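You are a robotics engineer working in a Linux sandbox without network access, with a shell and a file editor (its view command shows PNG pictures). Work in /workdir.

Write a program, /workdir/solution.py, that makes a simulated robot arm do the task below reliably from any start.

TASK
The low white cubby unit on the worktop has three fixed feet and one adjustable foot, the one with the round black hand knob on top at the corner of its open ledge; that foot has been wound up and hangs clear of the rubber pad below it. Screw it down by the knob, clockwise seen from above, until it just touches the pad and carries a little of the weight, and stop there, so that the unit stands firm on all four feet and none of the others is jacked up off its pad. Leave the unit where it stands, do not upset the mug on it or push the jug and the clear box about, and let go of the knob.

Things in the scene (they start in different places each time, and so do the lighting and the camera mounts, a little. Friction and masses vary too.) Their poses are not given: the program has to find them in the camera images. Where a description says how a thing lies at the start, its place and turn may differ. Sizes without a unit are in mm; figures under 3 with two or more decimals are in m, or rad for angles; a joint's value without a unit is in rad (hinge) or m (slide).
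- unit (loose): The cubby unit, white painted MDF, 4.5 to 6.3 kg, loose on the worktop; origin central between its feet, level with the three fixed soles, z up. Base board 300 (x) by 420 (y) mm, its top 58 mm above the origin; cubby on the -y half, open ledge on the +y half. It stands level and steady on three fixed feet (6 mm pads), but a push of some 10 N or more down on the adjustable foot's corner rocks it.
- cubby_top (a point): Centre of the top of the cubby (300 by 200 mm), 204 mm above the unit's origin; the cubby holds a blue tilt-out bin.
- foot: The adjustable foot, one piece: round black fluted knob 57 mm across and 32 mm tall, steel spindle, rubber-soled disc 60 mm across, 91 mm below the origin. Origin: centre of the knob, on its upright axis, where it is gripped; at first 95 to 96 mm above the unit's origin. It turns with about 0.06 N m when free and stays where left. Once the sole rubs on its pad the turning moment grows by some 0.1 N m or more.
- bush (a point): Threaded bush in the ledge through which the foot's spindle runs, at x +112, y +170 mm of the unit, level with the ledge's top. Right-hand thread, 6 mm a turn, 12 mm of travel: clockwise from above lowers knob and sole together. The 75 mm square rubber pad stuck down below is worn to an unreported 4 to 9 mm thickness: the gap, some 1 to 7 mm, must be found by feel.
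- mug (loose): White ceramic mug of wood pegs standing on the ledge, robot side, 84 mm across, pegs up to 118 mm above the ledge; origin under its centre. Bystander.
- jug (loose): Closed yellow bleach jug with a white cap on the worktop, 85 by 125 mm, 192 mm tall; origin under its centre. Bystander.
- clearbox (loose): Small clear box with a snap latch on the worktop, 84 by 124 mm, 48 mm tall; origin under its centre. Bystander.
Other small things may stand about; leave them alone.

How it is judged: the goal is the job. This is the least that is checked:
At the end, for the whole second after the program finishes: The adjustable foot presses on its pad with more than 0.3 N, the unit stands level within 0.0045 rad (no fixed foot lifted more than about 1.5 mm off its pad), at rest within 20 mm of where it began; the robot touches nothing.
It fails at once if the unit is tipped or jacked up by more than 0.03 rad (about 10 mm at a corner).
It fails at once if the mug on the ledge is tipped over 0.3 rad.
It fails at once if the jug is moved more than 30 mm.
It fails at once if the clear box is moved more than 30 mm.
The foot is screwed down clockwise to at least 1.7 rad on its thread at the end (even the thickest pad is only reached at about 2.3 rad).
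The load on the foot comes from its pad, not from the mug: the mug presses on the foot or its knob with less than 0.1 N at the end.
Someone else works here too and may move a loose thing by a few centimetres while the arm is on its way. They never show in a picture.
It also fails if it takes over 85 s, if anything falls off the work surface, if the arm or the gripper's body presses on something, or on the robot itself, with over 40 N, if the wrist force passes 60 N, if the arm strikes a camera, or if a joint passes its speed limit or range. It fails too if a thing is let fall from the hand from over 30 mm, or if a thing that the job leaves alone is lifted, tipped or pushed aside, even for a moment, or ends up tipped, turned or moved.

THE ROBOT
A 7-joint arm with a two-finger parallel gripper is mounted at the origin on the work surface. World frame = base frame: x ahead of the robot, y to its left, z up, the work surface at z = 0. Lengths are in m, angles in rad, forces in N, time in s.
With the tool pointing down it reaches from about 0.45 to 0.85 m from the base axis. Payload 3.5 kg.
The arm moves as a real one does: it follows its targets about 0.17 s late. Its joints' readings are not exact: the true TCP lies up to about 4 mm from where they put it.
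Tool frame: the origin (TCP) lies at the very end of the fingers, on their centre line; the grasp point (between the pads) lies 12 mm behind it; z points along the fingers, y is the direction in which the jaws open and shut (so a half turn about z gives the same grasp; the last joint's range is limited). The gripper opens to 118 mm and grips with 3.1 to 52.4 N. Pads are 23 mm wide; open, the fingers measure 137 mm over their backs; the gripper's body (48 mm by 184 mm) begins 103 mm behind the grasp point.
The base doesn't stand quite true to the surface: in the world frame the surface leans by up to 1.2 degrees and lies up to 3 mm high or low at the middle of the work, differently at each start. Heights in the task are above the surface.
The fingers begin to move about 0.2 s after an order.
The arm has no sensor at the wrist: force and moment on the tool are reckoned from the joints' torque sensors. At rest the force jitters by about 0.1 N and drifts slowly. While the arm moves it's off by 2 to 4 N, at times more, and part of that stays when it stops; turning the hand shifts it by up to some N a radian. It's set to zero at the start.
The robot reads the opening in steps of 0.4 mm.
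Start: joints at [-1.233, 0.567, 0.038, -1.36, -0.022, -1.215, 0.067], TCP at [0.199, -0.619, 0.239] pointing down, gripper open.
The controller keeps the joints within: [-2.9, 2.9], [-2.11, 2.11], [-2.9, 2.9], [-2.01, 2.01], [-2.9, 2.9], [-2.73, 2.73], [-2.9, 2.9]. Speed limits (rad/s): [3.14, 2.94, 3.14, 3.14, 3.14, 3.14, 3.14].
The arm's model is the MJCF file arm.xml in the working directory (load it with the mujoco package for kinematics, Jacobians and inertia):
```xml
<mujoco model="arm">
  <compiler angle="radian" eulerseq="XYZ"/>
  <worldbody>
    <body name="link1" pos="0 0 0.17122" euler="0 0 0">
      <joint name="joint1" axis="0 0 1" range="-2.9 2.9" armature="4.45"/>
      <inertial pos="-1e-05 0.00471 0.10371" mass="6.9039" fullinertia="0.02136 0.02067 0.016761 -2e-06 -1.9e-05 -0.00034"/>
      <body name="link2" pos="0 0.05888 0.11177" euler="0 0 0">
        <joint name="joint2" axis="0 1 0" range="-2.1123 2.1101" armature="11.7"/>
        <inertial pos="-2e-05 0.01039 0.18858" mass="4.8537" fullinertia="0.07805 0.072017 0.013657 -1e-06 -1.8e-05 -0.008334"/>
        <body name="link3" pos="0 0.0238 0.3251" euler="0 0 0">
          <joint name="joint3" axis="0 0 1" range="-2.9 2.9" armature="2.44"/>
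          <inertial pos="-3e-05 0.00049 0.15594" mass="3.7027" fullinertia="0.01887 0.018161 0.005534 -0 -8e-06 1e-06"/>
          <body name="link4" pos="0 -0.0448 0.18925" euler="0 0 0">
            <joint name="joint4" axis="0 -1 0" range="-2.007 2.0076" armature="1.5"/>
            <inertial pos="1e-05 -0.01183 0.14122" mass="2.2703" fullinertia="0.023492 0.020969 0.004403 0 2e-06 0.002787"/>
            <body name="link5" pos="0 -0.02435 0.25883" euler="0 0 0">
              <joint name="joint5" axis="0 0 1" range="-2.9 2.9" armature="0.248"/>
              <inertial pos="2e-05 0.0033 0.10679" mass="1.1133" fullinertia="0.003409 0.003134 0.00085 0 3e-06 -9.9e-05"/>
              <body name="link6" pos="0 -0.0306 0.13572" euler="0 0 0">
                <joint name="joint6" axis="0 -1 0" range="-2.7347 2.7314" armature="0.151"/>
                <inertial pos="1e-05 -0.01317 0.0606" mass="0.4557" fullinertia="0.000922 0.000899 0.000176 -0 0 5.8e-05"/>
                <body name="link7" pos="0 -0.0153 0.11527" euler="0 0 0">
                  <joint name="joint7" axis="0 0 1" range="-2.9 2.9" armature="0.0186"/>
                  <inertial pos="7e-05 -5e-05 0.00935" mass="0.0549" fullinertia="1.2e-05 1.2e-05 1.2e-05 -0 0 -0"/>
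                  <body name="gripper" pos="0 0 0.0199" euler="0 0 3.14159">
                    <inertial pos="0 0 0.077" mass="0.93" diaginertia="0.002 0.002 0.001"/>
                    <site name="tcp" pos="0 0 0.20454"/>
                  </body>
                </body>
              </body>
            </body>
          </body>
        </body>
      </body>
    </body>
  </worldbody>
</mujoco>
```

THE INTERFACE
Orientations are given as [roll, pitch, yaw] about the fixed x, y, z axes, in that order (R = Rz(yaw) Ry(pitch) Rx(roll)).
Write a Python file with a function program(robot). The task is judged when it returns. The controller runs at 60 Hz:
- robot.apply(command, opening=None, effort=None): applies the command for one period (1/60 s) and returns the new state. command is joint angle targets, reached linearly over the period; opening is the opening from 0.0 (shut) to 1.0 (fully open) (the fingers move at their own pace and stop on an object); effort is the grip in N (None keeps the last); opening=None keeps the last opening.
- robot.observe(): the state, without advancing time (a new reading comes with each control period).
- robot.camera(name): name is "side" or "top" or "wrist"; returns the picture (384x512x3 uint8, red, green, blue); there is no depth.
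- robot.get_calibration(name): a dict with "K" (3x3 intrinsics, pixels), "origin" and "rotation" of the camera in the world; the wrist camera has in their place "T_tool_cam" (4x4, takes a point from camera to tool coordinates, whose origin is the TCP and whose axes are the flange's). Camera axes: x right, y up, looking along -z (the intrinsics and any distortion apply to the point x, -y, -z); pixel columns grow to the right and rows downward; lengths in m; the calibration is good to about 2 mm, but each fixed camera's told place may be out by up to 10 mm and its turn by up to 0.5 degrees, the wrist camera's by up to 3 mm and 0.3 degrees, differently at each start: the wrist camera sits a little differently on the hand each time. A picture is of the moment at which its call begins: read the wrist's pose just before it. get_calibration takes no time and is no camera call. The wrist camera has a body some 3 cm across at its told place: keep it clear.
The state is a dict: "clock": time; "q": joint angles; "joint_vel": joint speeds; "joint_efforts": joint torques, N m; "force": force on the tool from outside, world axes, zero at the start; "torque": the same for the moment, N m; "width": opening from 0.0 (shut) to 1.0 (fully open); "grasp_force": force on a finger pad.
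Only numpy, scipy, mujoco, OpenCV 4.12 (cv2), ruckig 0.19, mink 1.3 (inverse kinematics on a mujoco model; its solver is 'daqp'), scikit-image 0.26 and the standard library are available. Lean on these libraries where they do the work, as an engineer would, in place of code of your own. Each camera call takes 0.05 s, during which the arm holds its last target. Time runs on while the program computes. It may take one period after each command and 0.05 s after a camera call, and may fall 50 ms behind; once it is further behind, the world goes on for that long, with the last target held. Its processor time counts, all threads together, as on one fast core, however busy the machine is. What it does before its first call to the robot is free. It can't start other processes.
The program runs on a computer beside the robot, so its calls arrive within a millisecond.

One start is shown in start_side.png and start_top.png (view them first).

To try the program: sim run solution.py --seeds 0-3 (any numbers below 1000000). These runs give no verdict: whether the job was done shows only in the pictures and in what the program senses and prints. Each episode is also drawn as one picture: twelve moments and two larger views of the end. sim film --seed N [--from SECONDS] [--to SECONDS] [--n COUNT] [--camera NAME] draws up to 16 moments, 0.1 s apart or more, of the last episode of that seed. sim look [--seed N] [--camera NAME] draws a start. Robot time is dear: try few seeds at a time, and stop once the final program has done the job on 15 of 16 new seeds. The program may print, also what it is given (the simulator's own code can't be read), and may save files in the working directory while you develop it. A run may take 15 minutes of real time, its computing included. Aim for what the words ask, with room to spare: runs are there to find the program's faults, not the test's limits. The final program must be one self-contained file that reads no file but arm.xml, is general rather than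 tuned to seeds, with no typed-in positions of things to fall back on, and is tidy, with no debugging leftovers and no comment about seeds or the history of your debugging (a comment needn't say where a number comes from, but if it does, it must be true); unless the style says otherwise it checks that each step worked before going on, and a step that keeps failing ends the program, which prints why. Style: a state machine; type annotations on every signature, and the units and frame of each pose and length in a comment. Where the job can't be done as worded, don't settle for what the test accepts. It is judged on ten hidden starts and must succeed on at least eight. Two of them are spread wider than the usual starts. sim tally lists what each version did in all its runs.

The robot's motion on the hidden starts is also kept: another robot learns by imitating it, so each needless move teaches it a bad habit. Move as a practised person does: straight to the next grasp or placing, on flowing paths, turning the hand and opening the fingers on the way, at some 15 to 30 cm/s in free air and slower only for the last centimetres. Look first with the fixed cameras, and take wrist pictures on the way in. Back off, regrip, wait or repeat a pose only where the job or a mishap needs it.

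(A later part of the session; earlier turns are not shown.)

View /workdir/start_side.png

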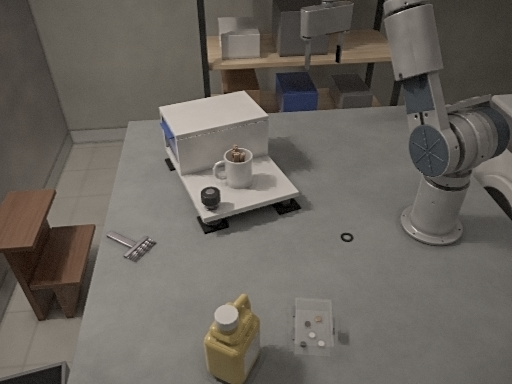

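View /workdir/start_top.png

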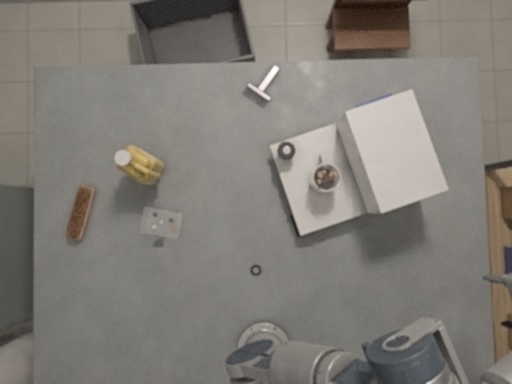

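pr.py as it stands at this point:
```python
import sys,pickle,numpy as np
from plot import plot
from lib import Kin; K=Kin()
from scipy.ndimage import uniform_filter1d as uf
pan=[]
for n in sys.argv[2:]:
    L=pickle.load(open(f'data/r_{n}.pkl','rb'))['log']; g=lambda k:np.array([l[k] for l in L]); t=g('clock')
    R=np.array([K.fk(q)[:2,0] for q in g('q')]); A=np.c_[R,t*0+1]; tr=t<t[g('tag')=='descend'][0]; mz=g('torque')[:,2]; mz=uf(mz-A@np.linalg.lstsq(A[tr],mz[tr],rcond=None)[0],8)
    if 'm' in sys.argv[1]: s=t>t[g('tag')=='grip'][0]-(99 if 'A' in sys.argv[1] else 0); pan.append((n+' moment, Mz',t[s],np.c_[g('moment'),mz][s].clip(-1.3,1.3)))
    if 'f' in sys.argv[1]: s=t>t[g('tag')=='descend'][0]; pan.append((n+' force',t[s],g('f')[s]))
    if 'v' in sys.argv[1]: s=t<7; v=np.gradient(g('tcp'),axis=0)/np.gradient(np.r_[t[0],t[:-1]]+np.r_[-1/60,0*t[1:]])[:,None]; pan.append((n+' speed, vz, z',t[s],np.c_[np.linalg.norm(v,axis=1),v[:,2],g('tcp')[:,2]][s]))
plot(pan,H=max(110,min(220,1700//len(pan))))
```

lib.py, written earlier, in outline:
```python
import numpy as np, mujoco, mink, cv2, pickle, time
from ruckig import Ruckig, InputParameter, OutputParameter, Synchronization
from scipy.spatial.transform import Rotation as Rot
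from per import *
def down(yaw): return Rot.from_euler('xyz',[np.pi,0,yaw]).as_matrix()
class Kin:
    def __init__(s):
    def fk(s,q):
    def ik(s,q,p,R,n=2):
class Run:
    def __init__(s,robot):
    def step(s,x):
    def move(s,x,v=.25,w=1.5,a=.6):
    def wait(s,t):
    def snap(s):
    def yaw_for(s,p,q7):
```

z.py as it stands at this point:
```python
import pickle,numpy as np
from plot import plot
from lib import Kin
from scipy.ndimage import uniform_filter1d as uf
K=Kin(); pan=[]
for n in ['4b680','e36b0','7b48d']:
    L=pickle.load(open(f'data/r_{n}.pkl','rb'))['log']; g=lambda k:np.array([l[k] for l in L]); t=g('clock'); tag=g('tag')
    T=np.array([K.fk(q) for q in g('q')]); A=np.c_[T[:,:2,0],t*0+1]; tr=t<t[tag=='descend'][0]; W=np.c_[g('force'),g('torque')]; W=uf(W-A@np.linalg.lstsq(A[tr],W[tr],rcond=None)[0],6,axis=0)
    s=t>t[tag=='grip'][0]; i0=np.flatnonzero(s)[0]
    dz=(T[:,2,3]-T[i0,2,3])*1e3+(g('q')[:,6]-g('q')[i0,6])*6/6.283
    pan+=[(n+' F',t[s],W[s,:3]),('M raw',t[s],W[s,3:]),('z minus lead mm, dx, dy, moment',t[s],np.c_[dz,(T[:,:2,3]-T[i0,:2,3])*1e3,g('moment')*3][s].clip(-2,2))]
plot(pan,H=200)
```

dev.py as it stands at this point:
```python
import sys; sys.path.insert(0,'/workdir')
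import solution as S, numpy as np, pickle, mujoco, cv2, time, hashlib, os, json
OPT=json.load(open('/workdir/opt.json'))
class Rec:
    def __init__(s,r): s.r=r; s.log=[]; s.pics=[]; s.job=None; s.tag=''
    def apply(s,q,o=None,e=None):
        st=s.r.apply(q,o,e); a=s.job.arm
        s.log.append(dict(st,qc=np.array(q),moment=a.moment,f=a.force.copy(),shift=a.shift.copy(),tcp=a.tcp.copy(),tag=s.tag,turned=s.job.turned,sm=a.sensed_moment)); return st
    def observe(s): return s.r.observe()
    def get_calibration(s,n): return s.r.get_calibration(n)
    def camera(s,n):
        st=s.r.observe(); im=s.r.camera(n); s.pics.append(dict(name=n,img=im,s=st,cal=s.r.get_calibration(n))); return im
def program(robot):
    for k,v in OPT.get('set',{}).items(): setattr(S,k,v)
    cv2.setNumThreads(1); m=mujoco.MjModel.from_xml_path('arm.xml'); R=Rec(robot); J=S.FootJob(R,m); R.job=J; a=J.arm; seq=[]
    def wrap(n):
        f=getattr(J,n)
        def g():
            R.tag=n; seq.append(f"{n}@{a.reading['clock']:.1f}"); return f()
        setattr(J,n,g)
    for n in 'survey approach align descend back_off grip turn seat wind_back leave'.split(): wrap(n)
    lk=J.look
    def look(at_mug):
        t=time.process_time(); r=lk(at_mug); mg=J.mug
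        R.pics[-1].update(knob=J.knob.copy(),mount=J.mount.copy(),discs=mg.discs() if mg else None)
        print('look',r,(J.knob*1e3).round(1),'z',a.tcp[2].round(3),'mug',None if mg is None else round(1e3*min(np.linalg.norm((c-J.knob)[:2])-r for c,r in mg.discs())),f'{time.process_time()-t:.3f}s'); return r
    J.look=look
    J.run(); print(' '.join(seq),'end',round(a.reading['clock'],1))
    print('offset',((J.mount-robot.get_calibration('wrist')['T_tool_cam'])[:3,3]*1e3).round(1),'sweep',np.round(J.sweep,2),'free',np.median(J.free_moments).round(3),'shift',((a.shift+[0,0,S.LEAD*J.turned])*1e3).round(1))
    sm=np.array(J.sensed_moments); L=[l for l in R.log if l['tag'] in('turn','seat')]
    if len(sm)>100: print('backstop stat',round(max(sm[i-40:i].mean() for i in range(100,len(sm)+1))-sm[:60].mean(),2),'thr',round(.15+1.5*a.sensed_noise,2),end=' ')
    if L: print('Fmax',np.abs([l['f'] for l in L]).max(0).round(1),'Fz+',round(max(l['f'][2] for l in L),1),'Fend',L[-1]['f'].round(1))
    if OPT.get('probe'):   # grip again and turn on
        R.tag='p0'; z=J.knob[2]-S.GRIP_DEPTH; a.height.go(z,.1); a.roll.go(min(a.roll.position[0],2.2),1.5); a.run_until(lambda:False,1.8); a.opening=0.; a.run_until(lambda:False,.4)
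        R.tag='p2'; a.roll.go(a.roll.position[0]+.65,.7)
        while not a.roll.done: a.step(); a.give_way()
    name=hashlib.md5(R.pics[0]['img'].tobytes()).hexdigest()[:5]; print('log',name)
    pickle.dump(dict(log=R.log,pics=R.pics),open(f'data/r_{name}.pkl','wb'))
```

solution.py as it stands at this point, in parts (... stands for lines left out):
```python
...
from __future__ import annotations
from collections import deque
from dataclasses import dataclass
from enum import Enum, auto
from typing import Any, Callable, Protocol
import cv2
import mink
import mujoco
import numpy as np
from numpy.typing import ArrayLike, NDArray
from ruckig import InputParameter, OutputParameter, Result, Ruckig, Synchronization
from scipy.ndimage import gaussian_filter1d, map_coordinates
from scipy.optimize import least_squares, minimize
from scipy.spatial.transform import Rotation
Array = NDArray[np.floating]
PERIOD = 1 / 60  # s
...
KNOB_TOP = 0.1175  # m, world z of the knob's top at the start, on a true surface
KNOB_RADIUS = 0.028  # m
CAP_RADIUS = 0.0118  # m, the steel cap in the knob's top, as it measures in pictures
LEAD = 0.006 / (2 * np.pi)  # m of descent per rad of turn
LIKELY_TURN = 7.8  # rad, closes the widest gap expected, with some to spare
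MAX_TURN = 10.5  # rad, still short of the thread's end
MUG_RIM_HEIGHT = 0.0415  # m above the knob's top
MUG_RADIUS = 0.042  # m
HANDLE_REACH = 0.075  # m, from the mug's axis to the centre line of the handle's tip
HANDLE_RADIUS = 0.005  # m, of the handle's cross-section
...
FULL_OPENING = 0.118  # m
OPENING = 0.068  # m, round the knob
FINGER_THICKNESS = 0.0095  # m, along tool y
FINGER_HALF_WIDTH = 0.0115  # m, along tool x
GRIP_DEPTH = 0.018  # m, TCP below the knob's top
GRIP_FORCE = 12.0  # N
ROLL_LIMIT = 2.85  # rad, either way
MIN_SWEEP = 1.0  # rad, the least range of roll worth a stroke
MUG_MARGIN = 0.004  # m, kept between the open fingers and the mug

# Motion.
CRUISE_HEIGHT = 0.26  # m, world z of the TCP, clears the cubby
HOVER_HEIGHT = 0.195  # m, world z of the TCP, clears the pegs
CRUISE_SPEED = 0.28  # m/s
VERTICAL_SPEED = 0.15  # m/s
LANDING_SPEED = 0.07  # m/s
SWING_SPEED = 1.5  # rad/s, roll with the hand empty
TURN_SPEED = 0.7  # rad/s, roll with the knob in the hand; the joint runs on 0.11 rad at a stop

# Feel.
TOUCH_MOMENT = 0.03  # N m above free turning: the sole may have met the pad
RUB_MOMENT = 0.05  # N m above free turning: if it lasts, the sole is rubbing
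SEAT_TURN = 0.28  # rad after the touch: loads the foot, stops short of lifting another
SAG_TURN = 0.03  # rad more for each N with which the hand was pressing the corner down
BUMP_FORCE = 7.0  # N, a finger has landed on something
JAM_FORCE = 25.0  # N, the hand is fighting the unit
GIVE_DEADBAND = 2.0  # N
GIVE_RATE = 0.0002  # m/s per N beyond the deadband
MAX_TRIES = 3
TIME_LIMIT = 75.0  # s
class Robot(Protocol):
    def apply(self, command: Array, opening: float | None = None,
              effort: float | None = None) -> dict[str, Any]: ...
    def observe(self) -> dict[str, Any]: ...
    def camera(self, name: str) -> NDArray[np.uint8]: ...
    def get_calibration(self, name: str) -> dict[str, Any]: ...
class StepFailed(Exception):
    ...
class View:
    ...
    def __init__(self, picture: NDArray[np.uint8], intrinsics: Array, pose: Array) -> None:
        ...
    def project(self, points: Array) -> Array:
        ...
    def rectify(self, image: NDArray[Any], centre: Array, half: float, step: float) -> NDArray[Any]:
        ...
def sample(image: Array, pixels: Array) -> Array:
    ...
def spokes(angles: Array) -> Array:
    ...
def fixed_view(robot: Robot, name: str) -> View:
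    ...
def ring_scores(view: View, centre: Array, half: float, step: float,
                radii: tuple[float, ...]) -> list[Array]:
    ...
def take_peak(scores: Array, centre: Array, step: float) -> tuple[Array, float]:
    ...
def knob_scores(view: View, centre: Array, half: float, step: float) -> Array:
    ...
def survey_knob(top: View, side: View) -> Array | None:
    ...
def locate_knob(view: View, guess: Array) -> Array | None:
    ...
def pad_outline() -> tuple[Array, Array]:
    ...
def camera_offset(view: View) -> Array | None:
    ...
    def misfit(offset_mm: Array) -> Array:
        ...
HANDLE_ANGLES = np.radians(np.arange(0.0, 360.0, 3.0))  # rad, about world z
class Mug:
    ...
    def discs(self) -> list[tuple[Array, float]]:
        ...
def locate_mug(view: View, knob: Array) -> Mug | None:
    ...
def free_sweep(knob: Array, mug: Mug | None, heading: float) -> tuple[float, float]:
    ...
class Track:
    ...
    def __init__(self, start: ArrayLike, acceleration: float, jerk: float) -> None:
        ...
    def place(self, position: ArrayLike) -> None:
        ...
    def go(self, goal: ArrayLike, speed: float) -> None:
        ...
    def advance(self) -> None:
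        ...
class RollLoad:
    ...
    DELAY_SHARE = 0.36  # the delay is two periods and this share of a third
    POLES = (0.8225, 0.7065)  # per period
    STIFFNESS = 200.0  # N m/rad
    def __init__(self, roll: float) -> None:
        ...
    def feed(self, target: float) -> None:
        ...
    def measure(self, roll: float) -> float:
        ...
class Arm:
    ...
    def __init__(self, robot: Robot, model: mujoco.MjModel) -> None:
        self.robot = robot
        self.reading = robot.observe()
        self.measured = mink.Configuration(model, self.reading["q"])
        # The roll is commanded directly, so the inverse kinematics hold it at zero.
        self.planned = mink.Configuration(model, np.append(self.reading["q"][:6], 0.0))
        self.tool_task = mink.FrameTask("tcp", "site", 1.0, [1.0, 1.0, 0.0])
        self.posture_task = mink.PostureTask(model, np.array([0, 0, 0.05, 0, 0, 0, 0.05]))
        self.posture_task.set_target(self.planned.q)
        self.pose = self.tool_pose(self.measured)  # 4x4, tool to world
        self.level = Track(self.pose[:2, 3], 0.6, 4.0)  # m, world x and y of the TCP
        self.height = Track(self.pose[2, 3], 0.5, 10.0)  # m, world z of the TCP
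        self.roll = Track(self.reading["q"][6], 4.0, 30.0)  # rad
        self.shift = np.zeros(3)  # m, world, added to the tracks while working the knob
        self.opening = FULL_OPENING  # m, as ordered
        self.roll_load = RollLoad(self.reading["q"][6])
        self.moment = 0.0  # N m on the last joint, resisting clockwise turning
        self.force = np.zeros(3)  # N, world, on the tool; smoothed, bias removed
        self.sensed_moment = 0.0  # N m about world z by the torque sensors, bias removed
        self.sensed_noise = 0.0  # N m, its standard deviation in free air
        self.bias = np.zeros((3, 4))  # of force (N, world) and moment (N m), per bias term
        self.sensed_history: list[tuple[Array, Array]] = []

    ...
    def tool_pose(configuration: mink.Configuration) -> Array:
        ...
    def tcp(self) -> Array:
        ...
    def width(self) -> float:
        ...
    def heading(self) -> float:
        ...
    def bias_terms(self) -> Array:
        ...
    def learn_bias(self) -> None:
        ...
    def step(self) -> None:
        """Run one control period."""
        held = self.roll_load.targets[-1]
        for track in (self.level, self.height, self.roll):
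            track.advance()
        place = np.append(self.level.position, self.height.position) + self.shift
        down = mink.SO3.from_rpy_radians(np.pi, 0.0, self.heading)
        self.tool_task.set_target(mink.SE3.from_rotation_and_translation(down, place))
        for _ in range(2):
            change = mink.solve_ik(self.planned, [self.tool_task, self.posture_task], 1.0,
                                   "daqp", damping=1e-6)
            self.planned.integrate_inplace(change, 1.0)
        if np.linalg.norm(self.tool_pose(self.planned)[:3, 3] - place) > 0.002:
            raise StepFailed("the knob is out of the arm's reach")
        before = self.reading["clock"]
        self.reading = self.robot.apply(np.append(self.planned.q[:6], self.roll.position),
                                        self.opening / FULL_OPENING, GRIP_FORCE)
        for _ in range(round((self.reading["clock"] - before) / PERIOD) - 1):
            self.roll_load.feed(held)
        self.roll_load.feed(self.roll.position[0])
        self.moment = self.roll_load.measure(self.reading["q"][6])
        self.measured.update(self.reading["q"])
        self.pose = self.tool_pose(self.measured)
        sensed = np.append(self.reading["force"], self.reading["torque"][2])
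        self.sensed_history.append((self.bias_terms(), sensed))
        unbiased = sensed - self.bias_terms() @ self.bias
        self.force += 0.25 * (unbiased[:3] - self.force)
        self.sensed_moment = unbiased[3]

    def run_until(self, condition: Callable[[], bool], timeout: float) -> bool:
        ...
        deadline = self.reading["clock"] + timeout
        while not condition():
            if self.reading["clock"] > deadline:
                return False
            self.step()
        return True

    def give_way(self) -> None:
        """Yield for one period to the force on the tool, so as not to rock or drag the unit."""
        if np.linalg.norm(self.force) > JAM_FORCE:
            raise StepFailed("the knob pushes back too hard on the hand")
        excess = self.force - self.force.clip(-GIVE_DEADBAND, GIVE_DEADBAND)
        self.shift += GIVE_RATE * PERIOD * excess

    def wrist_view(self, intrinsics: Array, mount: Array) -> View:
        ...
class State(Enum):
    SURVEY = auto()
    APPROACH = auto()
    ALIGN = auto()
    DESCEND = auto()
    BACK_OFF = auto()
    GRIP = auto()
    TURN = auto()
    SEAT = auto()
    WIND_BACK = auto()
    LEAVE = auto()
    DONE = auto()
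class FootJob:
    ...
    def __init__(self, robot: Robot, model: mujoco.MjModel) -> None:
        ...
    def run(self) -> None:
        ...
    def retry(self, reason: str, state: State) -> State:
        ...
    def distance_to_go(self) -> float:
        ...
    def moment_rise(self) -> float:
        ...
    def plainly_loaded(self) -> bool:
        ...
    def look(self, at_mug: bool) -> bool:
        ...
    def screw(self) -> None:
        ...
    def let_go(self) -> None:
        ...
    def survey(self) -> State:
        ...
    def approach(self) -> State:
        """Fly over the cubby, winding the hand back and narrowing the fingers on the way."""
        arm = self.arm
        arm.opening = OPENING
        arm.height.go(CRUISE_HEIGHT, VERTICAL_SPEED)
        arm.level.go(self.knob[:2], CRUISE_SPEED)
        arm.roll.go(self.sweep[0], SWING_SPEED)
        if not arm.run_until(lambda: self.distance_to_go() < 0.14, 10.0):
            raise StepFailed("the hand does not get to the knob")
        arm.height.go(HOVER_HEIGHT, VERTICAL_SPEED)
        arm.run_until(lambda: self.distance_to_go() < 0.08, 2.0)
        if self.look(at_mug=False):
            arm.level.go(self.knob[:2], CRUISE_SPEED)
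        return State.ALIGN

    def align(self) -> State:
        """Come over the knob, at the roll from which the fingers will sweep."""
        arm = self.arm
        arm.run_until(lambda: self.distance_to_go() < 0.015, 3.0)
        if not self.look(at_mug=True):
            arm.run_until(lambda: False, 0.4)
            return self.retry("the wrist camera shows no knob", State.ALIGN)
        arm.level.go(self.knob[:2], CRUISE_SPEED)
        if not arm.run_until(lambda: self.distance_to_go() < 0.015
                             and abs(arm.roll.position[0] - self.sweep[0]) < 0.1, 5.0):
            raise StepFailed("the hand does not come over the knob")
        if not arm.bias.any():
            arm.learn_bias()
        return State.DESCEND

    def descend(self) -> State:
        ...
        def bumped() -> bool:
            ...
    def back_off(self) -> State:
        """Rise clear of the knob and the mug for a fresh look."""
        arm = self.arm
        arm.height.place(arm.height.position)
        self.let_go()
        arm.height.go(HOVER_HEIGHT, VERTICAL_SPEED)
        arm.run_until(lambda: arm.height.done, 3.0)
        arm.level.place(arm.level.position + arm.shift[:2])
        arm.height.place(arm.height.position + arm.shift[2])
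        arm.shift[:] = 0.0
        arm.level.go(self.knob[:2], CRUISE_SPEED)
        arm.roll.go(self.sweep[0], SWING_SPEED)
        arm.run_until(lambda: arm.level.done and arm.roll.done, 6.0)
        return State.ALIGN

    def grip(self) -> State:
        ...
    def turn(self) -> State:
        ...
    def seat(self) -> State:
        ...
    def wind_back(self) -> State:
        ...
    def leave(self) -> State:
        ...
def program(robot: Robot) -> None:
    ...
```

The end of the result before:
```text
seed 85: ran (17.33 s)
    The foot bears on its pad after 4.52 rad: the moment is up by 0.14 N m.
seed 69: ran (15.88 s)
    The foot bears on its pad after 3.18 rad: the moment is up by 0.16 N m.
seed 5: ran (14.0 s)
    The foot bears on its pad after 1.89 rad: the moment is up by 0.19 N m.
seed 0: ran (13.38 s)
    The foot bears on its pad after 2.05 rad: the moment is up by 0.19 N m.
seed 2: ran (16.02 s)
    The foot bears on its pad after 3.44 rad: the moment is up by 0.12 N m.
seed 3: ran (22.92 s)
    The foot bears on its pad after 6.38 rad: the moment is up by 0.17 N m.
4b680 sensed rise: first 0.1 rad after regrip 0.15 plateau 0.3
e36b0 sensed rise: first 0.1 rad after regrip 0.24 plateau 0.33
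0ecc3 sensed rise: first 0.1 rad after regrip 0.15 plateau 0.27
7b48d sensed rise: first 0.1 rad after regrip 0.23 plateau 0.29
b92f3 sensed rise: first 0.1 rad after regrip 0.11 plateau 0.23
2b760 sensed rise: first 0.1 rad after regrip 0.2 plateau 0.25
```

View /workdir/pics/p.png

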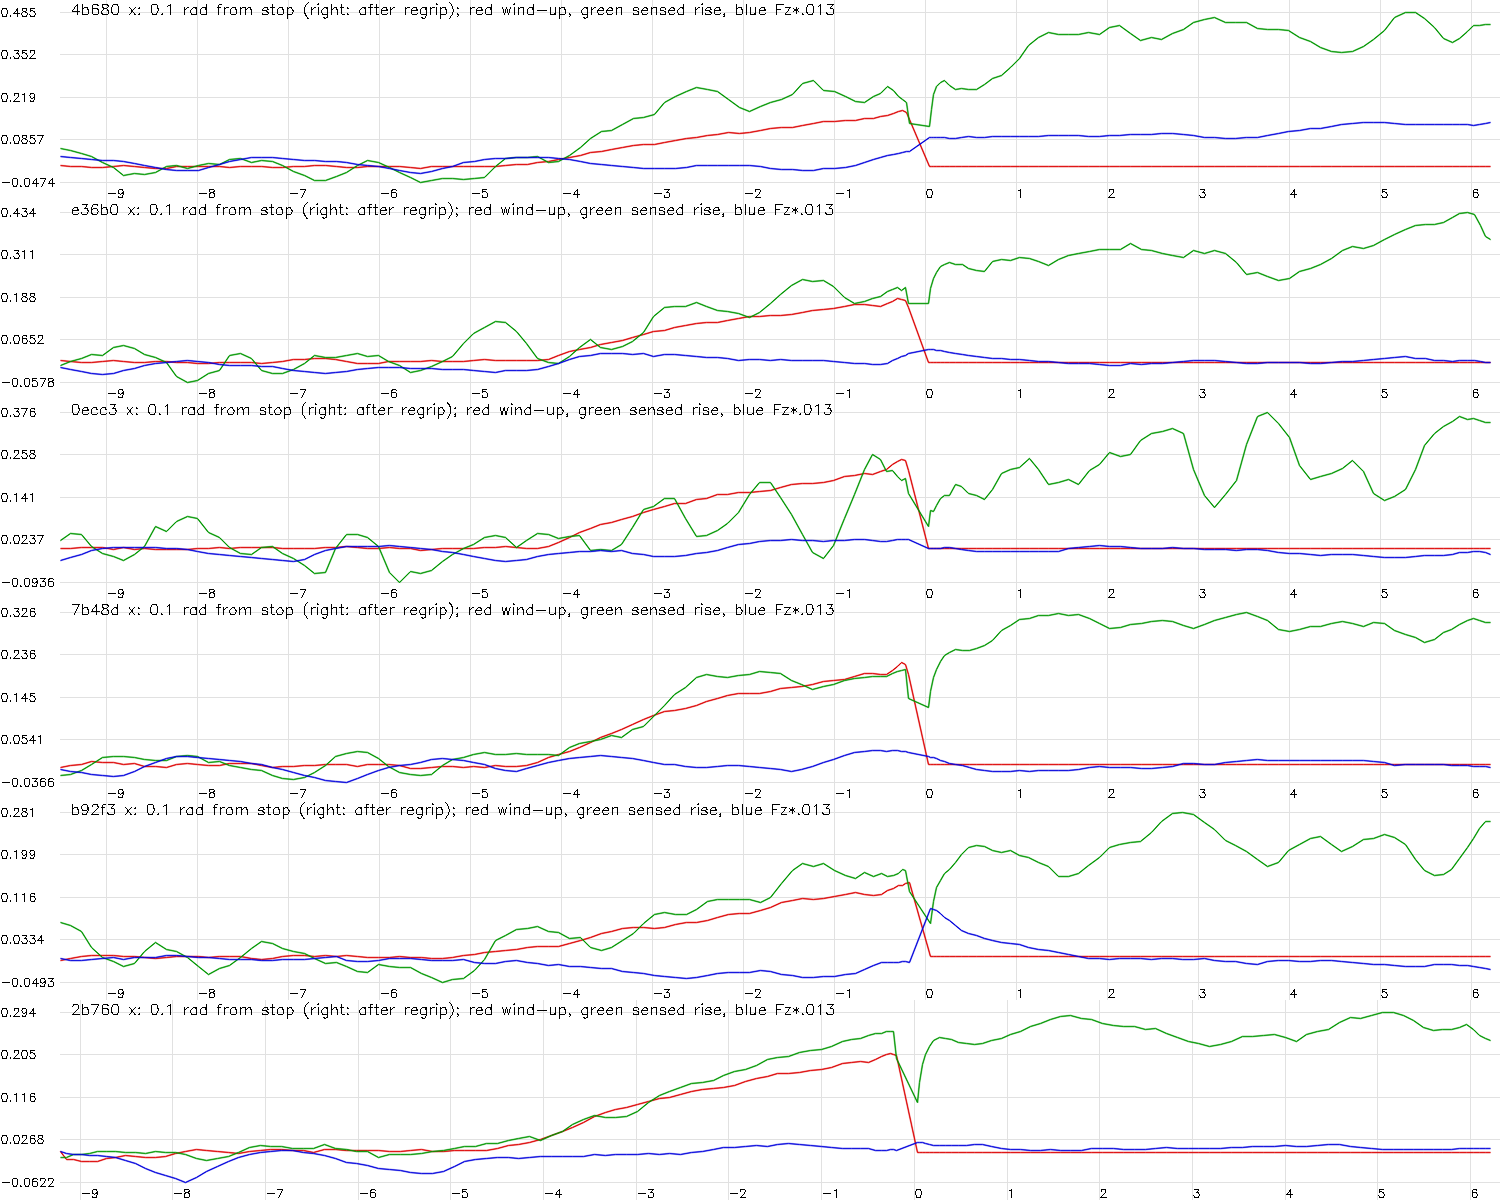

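```bash
cd /workdir; python - <<'E'
s=open('dev.py').read()
s=s.replace("    J.run();","""    if 'hi' in OPT:
        S.free_sweep=lambda *x:(-2.85,-2.85+OPT['hi']+S.SEAT_TURN)
    if 'moved' in OPT:   # the first n estimates are 4 cm off, as if the unit had been moved after them
        sk,lo,cnt=S.survey_knob,S.locate_knob,[0]; d=np.array([.025,-.03,0])
        S.survey_knob=lambda *x:sk(*x)+d
        def fake(v,g):
            cnt[0]+=1; k=lo(v,g); return k+d if k is not None and cnt[0]<=OPT['moved'] else k
        S.locate_knob=fake
    J.run();""").replace("    name=hashlib.md5(R.pics[0]['img'].tobytes()).hexdigest()[:5]","    name=hashlib.md5(R.pics[0]['img'].tobytes()).hexdigest()[:5]+OPT.get('suffix','')")
open('dev.py','w').write(s)
E
f(){ echo "== $1"; echo "$1" > opt.json; sim run dev.py --seeds $2 | grep -v -e drawn -e printed -e ' run$' -e look; }
f '{"hi":1.62,"suffix":"a"}' 0; f '{"hi":1.76,"suffix":"b"}' 0; f '{"hi":2.98,"suffix":"c"}' 2; f '{"hi":3.06,"suffix":"d"}' 2; f '{"set":{"MUG_MARGIN":0.014},"suffix":"m"}' 85; f '{"moved":1,"suffix":"e"}' 5;  f '{"moved":2,"suffix":"f"}' 5
python pr.py m 7b48da 7b48db b92f3c b92f3d 4b680m
```

View /workdir/pics/p.png

```text
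== {"hi":1.62,"suffix":"a"}
seed 0: ran (12.72 s)
  peaks (forces smoothed over 0.04 s; joint_speed as a share of its limit): {'wrist_N': 5.5, 'joint_speed': 0.48}
    The foot bears on its pad after 2.36 rad: the moment is up by 0.25 N m.
    survey@0.0 approach@0.0 align@2.5 descend@2.8 grip@4.2 turn@4.5 wind_back@6.9 grip@8.8 turn@9.2 seat@9.9 leave@10.3 end 11.4
    offset [ 1.1 -0.5  3.1] sweep [-2.85 -0.95] free 0.349 shift [ 0.   0.  -0.1]
    backstop stat 0.01 thr 0.19 Fmax [2.4 1.8 4.6] Fz+ 1.6 Fend [ 2.2  1.7 -1.7]
    log 7b48da
== {"hi":1.76,"suffix":"b"}
seed 0: ran (10.0 s)
  peaks (forces smoothed over 0.04 s; joint_speed as a share of its limit): {'wrist_N': 4.36, 'joint_speed': 0.48}
    The foot bears on its pad after 2.04 rad: the moment is up by 0.20 N m.
    survey@0.0 approach@0.0 align@2.5 descend@2.8 grip@4.2 turn@4.5 seat@7.1 leave@7.6 end 8.7
    offset [ 1.1 -0.5  3.1] sweep [-2.85 -0.81] free 0.361 shift [ 0.  0. -0.]
    backstop stat -0.01 thr 0.19 Fmax [2.1 1.8 3.8] Fz+ 2.1 Fend [1.9 0.9 1.9]
    log 7b48db
== {"hi":2.98,"suffix":"c"}
seed 2: ran (16.15 s)
  peaks (forces smoothed over 0.04 s; joint_speed as a share of its limit): {'wrist_N': 12.06, 'joint_speed': 0.48}
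    The foot bears on its pad after 3.69 rad: the moment is up by 0.18 N m.
    survey@0.0 approach@0.0 align@3.1 descend@3.4 grip@4.8 turn@5.1 wind_back@9.5 grip@12.3 turn@12.6 seat@13.4 leave@13.8 end 14.8
    offset [ 1.9 -0.1  1.6] sweep [-2.85  0.41] free 0.581 shift [ 0.2  0.6 -0.4]
    backstop stat 0.03 thr 0.21 Fmax [ 4.1 10.8  6.3] Fz+ 2.7 Fend [ 3.3 -6.7 -3.6]
    log b92f3c
== {"hi":3.06,"suffix":"d"}
seed 2: ran (16.25 s)
  peaks (forces smoothed over 0.04 s; joint_speed as a share of its limit): {'wrist_N': 11.97, 'joint_speed': 0.48}
    The foot bears on its pad after 3.73 rad: the moment is up by 0.18 N m.
    survey@0.0 approach@0.0 align@3.1 descend@3.4 grip@4.8 turn@5.1 wind_back@9.6 grip@12.5 turn@12.8 seat@13.5 leave@13.9 end 14.9
    offset [ 1.9 -0.1  1.6] sweep [-2.85  0.49] free 0.578 shift [ 0.1  0.7 -0.3]
    backstop stat 0.03 thr 0.21 Fmax [ 3.3 10.1  6.4] Fz+ 2.7 Fend [ 2.6 -7.8 -3.8]
    log b92f3d
== {"set":{"MUG_MARGIN":0.014},"suffix":"m"}
seed 85: ran (21.85 s)
  peaks (forces smoothed over 0.04 s; joint_speed as a share of its limit): {'wrist_N': 10.25, 'joint_speed': 0.48}
    Trying again: the mug is in the fingers' way.
    The foot bears on its pad after 4.74 rad: the moment is up by 0.19 N m.
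    survey@0.0 approach@0.0 align@2.8 descend@3.1 back_off@3.6 align@6.0 descend@6.0 grip@7.4 turn@7.7 wind_back@10.3 grip@12.3 turn@12.6 wind_back@15.2 grip@17.2 turn@17.5 seat@19.1 leave@19.5 end 20.6
    offset [ 1.4  0.3 -0.1] sweep [-1.15  0.85] free 0.358 shift [-0.1 -0.1 -0.1]
    backstop stat 0.08 thr 0.24 Fmax [3.3 4.2 9.9] Fz+ 9.9 Fend [-0.5 -4.2  0.5]
    log 4b680m
== {"moved":1,"suffix":"e"}
seed 5: ran (10.93 s)
  peaks (forces smoothed over 0.04 s; joint_speed as a share of its limit): {'wrist_N': 4.85, 'joint_speed': 0.48}
    The foot bears on its pad after 1.90 rad: the moment is up by 0.19 N m.
    survey@0.0 approach@0.0 align@3.2 descend@4.1 grip@5.4 turn@5.7 seat@8.2 leave@8.6 end 9.6
    offset [-2.4 -0.4  0.5] sweep [-2.85  2.85] free 0.209 shift [ 0.  -0.  -0.1]
    backstop stat -0.1 thr 0.31 Fmax [2.  2.5 3.9] Fz+ 1.8 Fend [ 1.3 -0.2 -0. ]
    log 0ecc3e
== {"moved":2,"suffix":"f"}
seed 5: ran (12.35 s)
  peaks (forces smoothed over 0.04 s; joint_speed as a share of its limit): {'wrist_N': 4.37, 'joint_speed': 0.48}
    Trying again: the knob has moved.
    The foot bears on its pad after 1.91 rad: the moment is up by 0.20 N m.
    survey@0.0 approach@0.0 align@3.2 descend@3.6 back_off@4.1 align@5.4 descend@5.4 grip@6.8 turn@7.1 seat@9.6 leave@10.0 end 11.1
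    offset [-2.4 -0.4  0.5] sweep [-2.85  2.85] free 0.062 shift [ 0.  -0.  -0.1]
    backstop stat -0.04 thr 0.31 Fmax [2.5 2.5 3.5] Fz+ 2.2 Fend [2.1 1.1 0.6]
    log 0ecc3f
```

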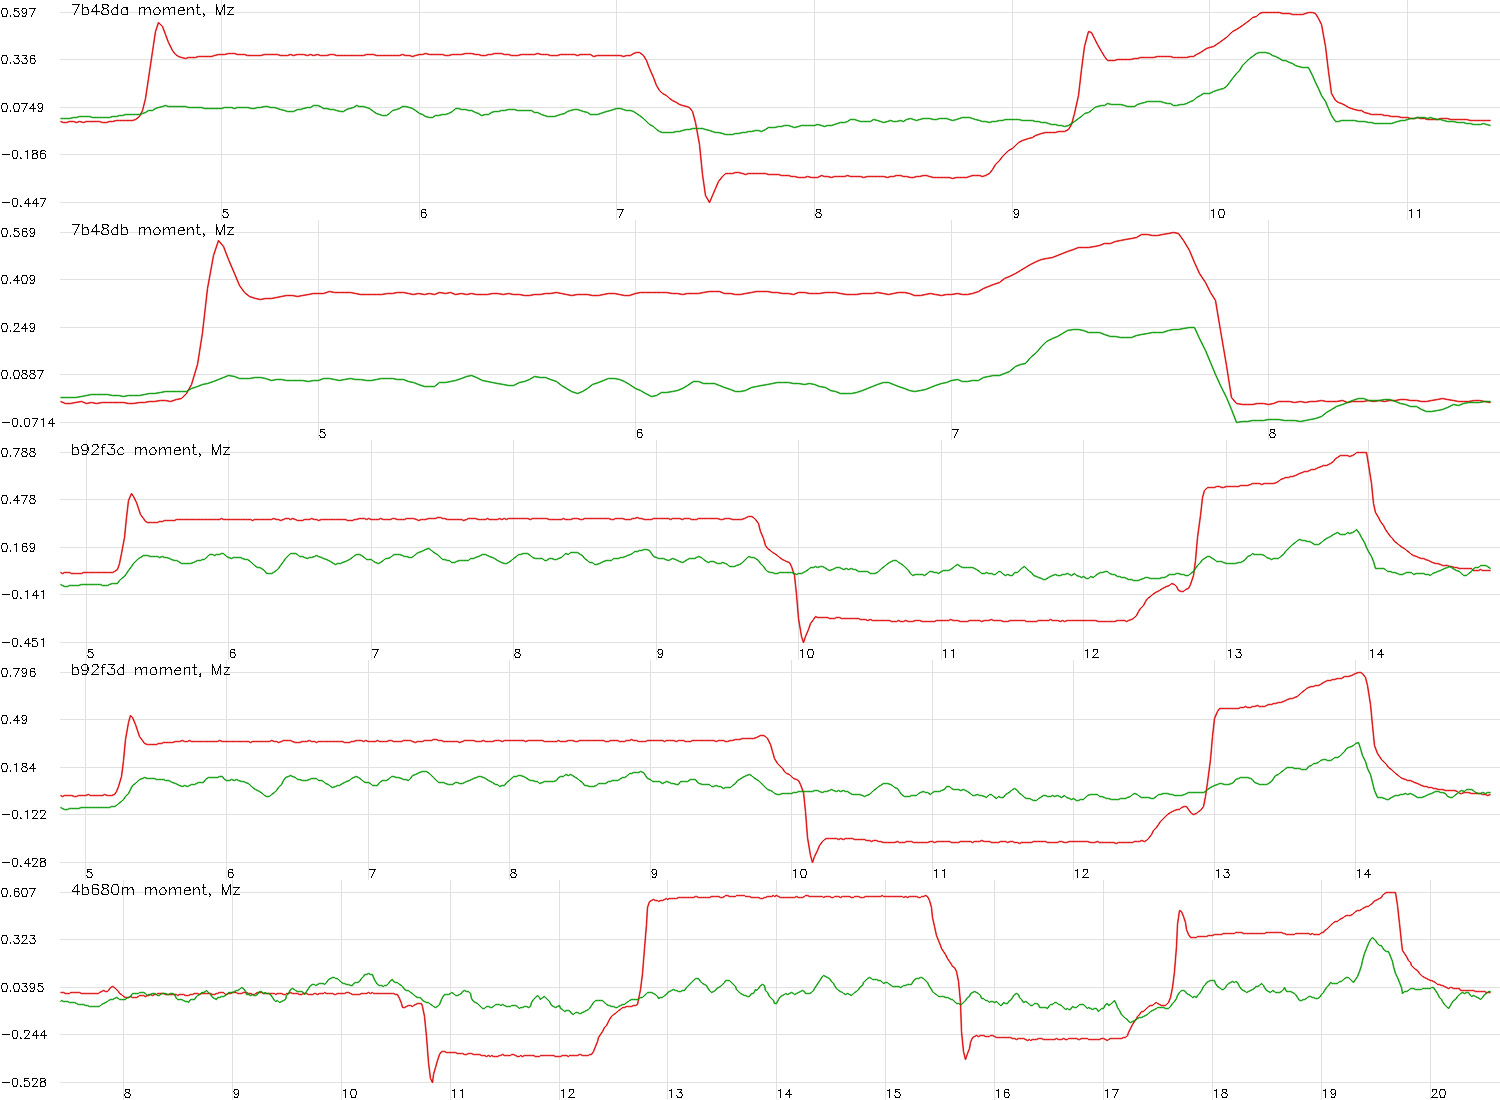

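```bash
cd /workdir; python - <<'E'
s=open('solution.py').read()
def rep(a,b):
    global s
    assert s.count(a)==1,a
    s=s.replace(a,b)
def between(a,b,new):
    global s
    i=s.index(a); j=s.index(b,i); s=s[:i]+new+s[j:]
rep("CRUISE_SPEED =","INNER_REACH = 0.46  # m from the base axis; nearer, the elbow comes close to its limit\nSINK_DISTANCE = 0.14  # m, level, from the knob: the hand is past the cubby and may come down\nCRUISE_SPEED =")
between("        if not arm.run_until(lambda: self.distance_to_go() < 0.14","        arm.height.go(HOVER_HEIGHT",'''        # The path is straight, but bows outward if it would pass too near the base.
        start, length = arm.level.position, self.distance_to_go()  # m, world
        along = (self.knob[:2] - start) / length
        nearest = start - along * np.clip(start @ along, -length, 0.0)
        bow = nearest * max(INNER_REACH / np.linalg.norm(nearest) - 1, 0.0)
        while self.distance_to_go() > SINK_DISTANCE:
            progress = (length - self.distance_to_go()) / (length - SINK_DISTANCE)
            arm.shift[:2] = bow * np.sin(np.pi * progress) ** 2
            arm.step()
        arm.shift[:] = 0.0
''')
rep("# m, world, added to the tracks while working the knob","# m, world, added to the tracks")
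rep("            arm.run_until(lambda: False, 0.4)\n","            arm.wait(0.4)\n")
rep("    def give_way(",'''    def wait(self, duration: float) -> None:
        """Let the tracks run on for the duration (s)."""
        for _ in range(round(duration / PERIOD)):
            self.step()

    def give_way(''')
rep("the knob is out of the arm's reach","the way leads out of the arm's reach")
open('solution.py','w').write(s)
E
cat > z.py <<'E'
import pickle,glob,numpy as np,mujoco,solution as S
from lib import Kin
d=pickle.load(open('data/s0.pkl','rb')); m=mujoco.MjModel.from_xml_path('arm.xml')
class Fake:
    def __init__(s): s.s=dict(d['s']); s.Q=[s.s['q']]
    def observe(s): return s.s
    def get_calibration(s,n): return d['c'+n]
    def apply(s,q,o,e): s.s=dict(s.s,q=q,clock=s.s['clock']+1/60); s.Q.append(q); return s.s
for k in [(.48,.35),(.53,.22),(.47,0),(.48,-.25),(.8,.1),(.7,.38),(.75,-.3),(.82,0)]:
    r=Fake(); J=S.FootJob(r,m); J.knob=np.r_[k,.1175]; J.look=lambda at_mug:True
    try: J.approach(); J.arm.height.go(.09,.15); J.arm.wait(2)
    except S.StepFailed as e: print(e)
    Q=np.array(r.Q); print(k,'max|q|',abs(Q).max(0).round(2),'vmax',(abs(np.diff(Q,axis=0)).max(0)*60).round(2))
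K=Kin(); sc={}
for f in glob.glob('data/r_?????.pkl'):
    for i,p in enumerate([p for p in pickle.load(open(f,'rb'))['pics'] if 'knob' in p][:3]):
        v=S.View(p['img'],p['cal']['K'],K.fk(p['s']['q'])@p['mount']); g=np.r_[p['knob'][:2],S.KNOB_TOP]; s=S.knob_scores(v,g,.12,.001); sc.setdefault(i,[]).append((S.take_peak(s,g,.001)[1],S.take_peak(s,g,.001)[1]))
for i in sc: print(i,np.min(sc[i],0)[0].round(2),np.max(sc[i],0)[1].round(2))
E
python z.py; sed -n '/^class FootJob/,$p' solution.py; awk 'length>100' solution.py
```

```text
(0.48, 0.35) max|q| [1.23 0.62 0.04 1.93 0.03 1.23 2.85] vmax [0.69 0.45 0.   0.56 0.02 0.33 1.5 ]
(0.53, 0.22) max|q| [1.23 0.6  0.04 1.89 0.03 1.23 2.85] vmax [0.65 0.41 0.   0.54 0.02 0.34 1.5 ]
the way leads out of the arm's reach
(0.47, 0) max|q| [1.23 0.57 0.04 2.01 0.02 1.23 2.85] vmax [0.65 0.33 0.46 0.51 0.26 0.39 1.5 ]
(0.48, -0.25) max|q| [1.23 0.57 0.04 1.85 0.03 1.24 2.85] vmax [0.53 0.26 0.   0.42 0.02 0.35 1.5 ]
(0.8, 0.1) max|q| [1.23 0.99 0.04 1.63 0.03 1.44 2.85] vmax [0.51 0.5  0.   0.72 0.01 0.33 1.5 ]
(0.7, 0.38) max|q| [1.23 0.97 0.04 1.85 0.03 1.41 2.85] vmax [0.61 0.54 0.   0.78 0.01 0.34 1.5 ]
(0.75, -0.3) max|q| [1.23 1.   0.04 1.38 0.03 1.46 2.85] vmax [0.44 0.44 0.   0.6  0.01 0.31 1.5 ]
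(0.82, 0) max|q| [1.23 1.03 0.04 1.55 0.03 1.49 2.85] vmax [0.48 0.53 0.   0.73 0.01 0.34 1.5 ]
0 0.66 0.45
1 0.67 0.37
2 0.7 0.39
class FootJob:
    """One method for each state; each does its step, checks it and returns the next state."""

    def __init__(self, robot: Robot, model: mujoco.MjModel) -> None:
        self.robot = robot
        self.arm = Arm(robot, model)
        calibration = robot.get_calibration("wrist")
        self.intrinsics = calibration["K"]
        self.mount = np.array(calibration["T_tool_cam"])  # 4x4, camera to tool, m
        self.knob = np.full(3, np.nan)  # m, world, centre of the knob's top
        self.mug: Mug | None = None
        self.sweep = (-ROLL_LIMIT, ROLL_LIMIT)  # rad, the range of roll clear of the mug
        self.turned = 0.0  # rad, clockwise
        self.grip_roll = 0.0  # rad, at which the fingers last closed
        self.free_moments: list[float] = []  # N m, read in this stroke while short of the pad
        self.sensed_moments: list[float] = []  # N m, by the torque sensors, in all strokes
        self.failures: dict[str, int] = {}

    def run(self) -> None:
        handlers = {
            State.SURVEY: self.survey, State.APPROACH: self.approach, State.ALIGN: self.align,
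            State.DESCEND: self.descend, State.BACK_OFF: self.back_off, State.GRIP: self.grip,
            State.TURN: self.turn, State.SEAT: self.seat, State.WIND_BACK: self.wind_back,
            State.LEAVE: self.leave,
        }
        state = State.SURVEY
        while state is not State.DONE:
            try:
                if self.arm.reading["clock"] > TIME_LIMIT and state is not State.LEAVE:
                    raise StepFailed("time has run out")
                state = handlers[state]()
            except StepFailed as failure:
                print(f"Giving up in {state.name}: {failure}.")
                in_hand = self.arm.opening == 0.0
                state = State.LEAVE if in_hand else State.DONE

    def retry(self, reason: str, state: State) -> State:
        """Go on with the state, unless the same thing has gone wrong too often."""
        self.failures[reason] = self.failures.get(reason, 0) + 1
        if self.failures[reason] >= MAX_TRIES:
            raise StepFailed(reason)
        print(f"Trying again: {reason}.")
        return state

    def distance_to_go(self) -> float:
        """m, level, from the commanded TCP to the knob's axis."""
        return float(np.linalg.norm(self.knob[:2] - self.arm.level.position))

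    def moment_rise(self) -> float:
        """N m by which the knob now resists more than it did when free."""
        if not self.free_moments:
            return 0.0
        return self.arm.moment - float(np.quantile(self.free_moments, 0.25))

    def plainly_loaded(self) -> bool:
        """Backstop: even the noisy torque sensors show far more moment than at the start."""
        if len(self.sensed_moments) < 100:
            return False
        rise = np.mean(self.sensed_moments[-40:]) - np.mean(self.sensed_moments[:60])
        return bool(rise > 0.15 + 1.5 * self.arm.sensed_noise)

    def look(self, at_mug: bool) -> bool:
        """Update the knob, and the mug if asked, from a wrist picture; False if no knob shows."""
        view = self.arm.wrist_view(self.intrinsics, self.mount)
        knob = locate_knob(view, self.knob)
        if knob is None:
            return False
        self.knob = knob
        mug = locate_mug(view, knob) if at_mug else None
        if mug is not None:
            if self.mug is not None and np.linalg.norm(mug.rim - self.mug.rim) < 0.01:
                mug.handle_votes += self.mug.handle_votes
            self.mug = mug
        return True

    def screw(self) -> None:
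        """Run one period with the knob in the hand, following it down its thread."""
        arm = self.arm
        before = arm.roll.position[0]
        arm.step()
        arm.give_way()
        self.turned += arm.roll.position[0] - before
        arm.shift[2] -= LEAD * (arm.roll.position[0] - before)
        if arm.width < 2 * KNOB_RADIUS - 0.004:
            raise StepFailed("the knob has slipped out of the fingers")
        if self.turned > MAX_TURN:
            raise StepFailed("the foot finds no pad within its travel")

    def let_go(self) -> None:
        """Open the fingers just clear of the knob."""
        arm = self.arm
        arm.opening = OPENING
        if not arm.run_until(lambda: arm.width > OPENING - 0.004, 2.0):
            raise StepFailed("the fingers do not open")

    def survey(self) -> State:
        """Find the knob with the fixed cameras and calibrate the wrist camera on the pads."""
        knob = survey_knob(fixed_view(self.robot, "top"), fixed_view(self.robot, "side"))
        if knob is None:
            return self.retry("the fixed cameras show no knob", State.SURVEY)
        self.knob = knob
        offset = camera_offset(View(self.robot.camera("wrist"), self.intrinsics, self.mount))
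        if offset is None:
            print("The pads are not clear in the wrist picture; using the told camera place.")
        else:
            self.mount[:3, 3] += offset
        return State.APPROACH

    def approach(self) -> State:
        """Fly over the cubby, winding the hand back and narrowing the fingers on the way."""
        arm = self.arm
        arm.opening = OPENING
        arm.height.go(CRUISE_HEIGHT, VERTICAL_SPEED)
        arm.level.go(self.knob[:2], CRUISE_SPEED)
        arm.roll.go(self.sweep[0], SWING_SPEED)
        # The path is straight, but bows outward if it would pass too near the base.
        start, length = arm.level.position, self.distance_to_go()  # m, world
        along = (self.knob[:2] - start) / length
        nearest = start - along * np.clip(start @ along, -length, 0.0)
        bow = nearest * max(INNER_REACH / np.linalg.norm(nearest) - 1, 0.0)
        while self.distance_to_go() > SINK_DISTANCE:
            progress = (length - self.distance_to_go()) / (length - SINK_DISTANCE)
            arm.shift[:2] = bow * np.sin(np.pi * progress) ** 2
            arm.step()
        arm.shift[:] = 0.0
        arm.height.go(HOVER_HEIGHT, VERTICAL_SPEED)
        arm.run_until(lambda: self.distance_to_go() < 0.08, 2.0)
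        if self.look(at_mug=False):
            arm.level.go(self.knob[:2], CRUISE_SPEED)
        return State.ALIGN

    def align(self) -> State:
        """Come over the knob, at the roll from which the fingers will sweep."""
        arm = self.arm
        arm.run_until(lambda: self.distance_to_go() < 0.015, 3.0)
        if not self.look(at_mug=True):
            arm.wait(0.4)
            return self.retry("the wrist camera shows no knob", State.ALIGN)
        arm.level.go(self.knob[:2], CRUISE_SPEED)
        if not arm.run_until(lambda: self.distance_to_go() < 0.015
                             and abs(arm.roll.position[0] - self.sweep[0]) < 0.1, 5.0):
            raise StepFailed("the hand does not come over the knob")
        if not arm.bias.any():
            arm.learn_bias()
        return State.DESCEND

    def descend(self) -> State:
        """Lower the fingers round the knob, with a close look at knob and mug on the way."""
        arm = self.arm
        arm.height.go(self.knob[2] - GRIP_DEPTH, VERTICAL_SPEED)
        arm.run_until(lambda: arm.tcp[2] < self.knob[2] + 0.06, 3.0)
        if not self.look(at_mug=True):
            return self.retry("the wrist camera has lost the knob", State.BACK_OFF)
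        low, high = self.sweep = free_sweep(self.knob, self.mug, arm.heading)
        if self.distance_to_go() > 0.008:
            return self.retry("the knob has moved", State.BACK_OFF)
        if not low - 0.06 < arm.roll.position[0] < high - MIN_SWEEP + 0.06:
            return self.retry("the mug is in the fingers' way", State.BACK_OFF)
        goal = self.knob - [0, 0, GRIP_DEPTH]  # m, world
        arm.level.go(goal[:2], LANDING_SPEED)
        arm.height.go(goal[2], LANDING_SPEED)

        def bumped() -> bool:
            return arm.force[2] > BUMP_FORCE

        ended = arm.run_until(lambda: bumped() or np.linalg.norm(arm.tcp - goal) < 0.001, 3.0)
        if bumped() or not ended:
            arm.height.place(arm.tcp[2])
            return self.retry("something stops the fingers coming down", State.BACK_OFF)
        return State.GRIP

    def back_off(self) -> State:
        """Rise clear of the knob and the mug for a fresh look."""
        arm = self.arm
        arm.height.place(arm.height.position)
        self.let_go()
        arm.height.go(HOVER_HEIGHT, VERTICAL_SPEED)
        arm.run_until(lambda: arm.height.done, 3.0)
        arm.level.place(arm.level.position + arm.shift[:2])
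        arm.height.place(arm.height.position + arm.shift[2])
        arm.shift[:] = 0.0
        arm.level.go(self.knob[:2], CRUISE_SPEED)
        arm.roll.go(self.sweep[0], SWING_SPEED)
        arm.run_until(lambda: arm.level.done and arm.roll.done, 6.0)
        return State.ALIGN

    def grip(self) -> State:
        """Close on the knob."""
        arm = self.arm
        arm.opening = 0.0
        closed = arm.run_until(lambda: arm.reading["grasp_force"] > 0.8 * GRIP_FORCE
                               and arm.width < 2 * KNOB_RADIUS + 0.003, 1.5)
        if not closed or arm.width < 2 * KNOB_RADIUS - 0.004:
            return self.retry("the fingers have not closed on the knob", State.BACK_OFF)
        self.grip_roll = arm.reading["q"][6]
        self.free_moments = []
        return State.TURN

    def turn(self) -> State:
        """Turn steadily clockwise until the moment starts to rise or the stroke is used up."""
        arm = self.arm
        arm.roll.go(self.sweep[1], TURN_SPEED)
        while arm.roll.position[0] < self.sweep[1] - SEAT_TURN:
            self.screw()
            if arm.reading["q"][6] < self.grip_roll + 0.1:
                continue  # the joint is still breaking away
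            if self.moment_rise() < -TOUCH_MOMENT:
                self.free_moments = []  # the servo has taken up a new offset
            self.free_moments.append(arm.moment)
            self.sensed_moments.append(arm.sensed_moment)
            if self.moment_rise() > TOUCH_MOMENT:
                return State.SEAT
            if self.plainly_loaded():
                print(f"The first touch was not felt, but after {self.turned:.2f} rad the foot "
                      "is loaded: it may be a little too far down.")
                return State.LEAVE
        return State.WIND_BACK

    def seat(self) -> State:
        """Turn on a little so that the foot takes weight, and check that the sole does rub."""
        arm = self.arm
        pressing = np.clip(arm.force[2] - GIVE_DEADBAND, 0.0, 6.0)  # N
        end = min(arm.roll.position[0] + SEAT_TURN + SAG_TURN * pressing, self.sweep[1] - 1e-3)
        rises = [self.moment_rise()]  # N m
        while arm.roll.position[0] < end:
            self.screw()
            rises.append(self.moment_rise())
        if np.count_nonzero(np.array(rises) > RUB_MOMENT) * PERIOD < 0.1:
            self.free_moments = []
            return State.TURN
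        print(f"The foot bears on its pad after {self.turned:.2f} rad: "
              f"the moment is up by {max(rises):.2f} N m.")
        return State.LEAVE

    def wind_back(self) -> State:
        """Let go and wind the hand back as far as the foot may still need."""
        arm = self.arm
        arm.roll.place(arm.roll.position)
        self.let_go()
        needed = max(LIKELY_TURN - self.turned, MIN_SWEEP) + SEAT_TURN  # rad
        goal = max(self.sweep[1] - needed, self.sweep[0])  # rad
        arm.roll.go(goal, SWING_SPEED)
        if not arm.run_until(lambda: abs(arm.reading["q"][6] - goal) < 0.03, 6.0):
            raise StepFailed("the hand does not wind back")
        return State.GRIP

    def leave(self) -> State:
        """Let go and lift the fingers clear of the knob."""
        arm = self.arm
        arm.roll.place(arm.roll.position)
        self.let_go()
        clear = arm.tcp[2] + GRIP_DEPTH + 0.04  # m, world z
        arm.height.go(clear - arm.shift[2], VERTICAL_SPEED)
        if not arm.run_until(lambda: arm.height.done and arm.tcp[2] > clear - 0.003, 3.0):
            raise StepFailed("the hand does not come clear of the knob")
        return State.DONE


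def program(robot: Robot) -> None:
    cv2.setNumThreads(1)
    FootJob(robot, mujoco.MjModel.from_xml_path("arm.xml")).run()
```

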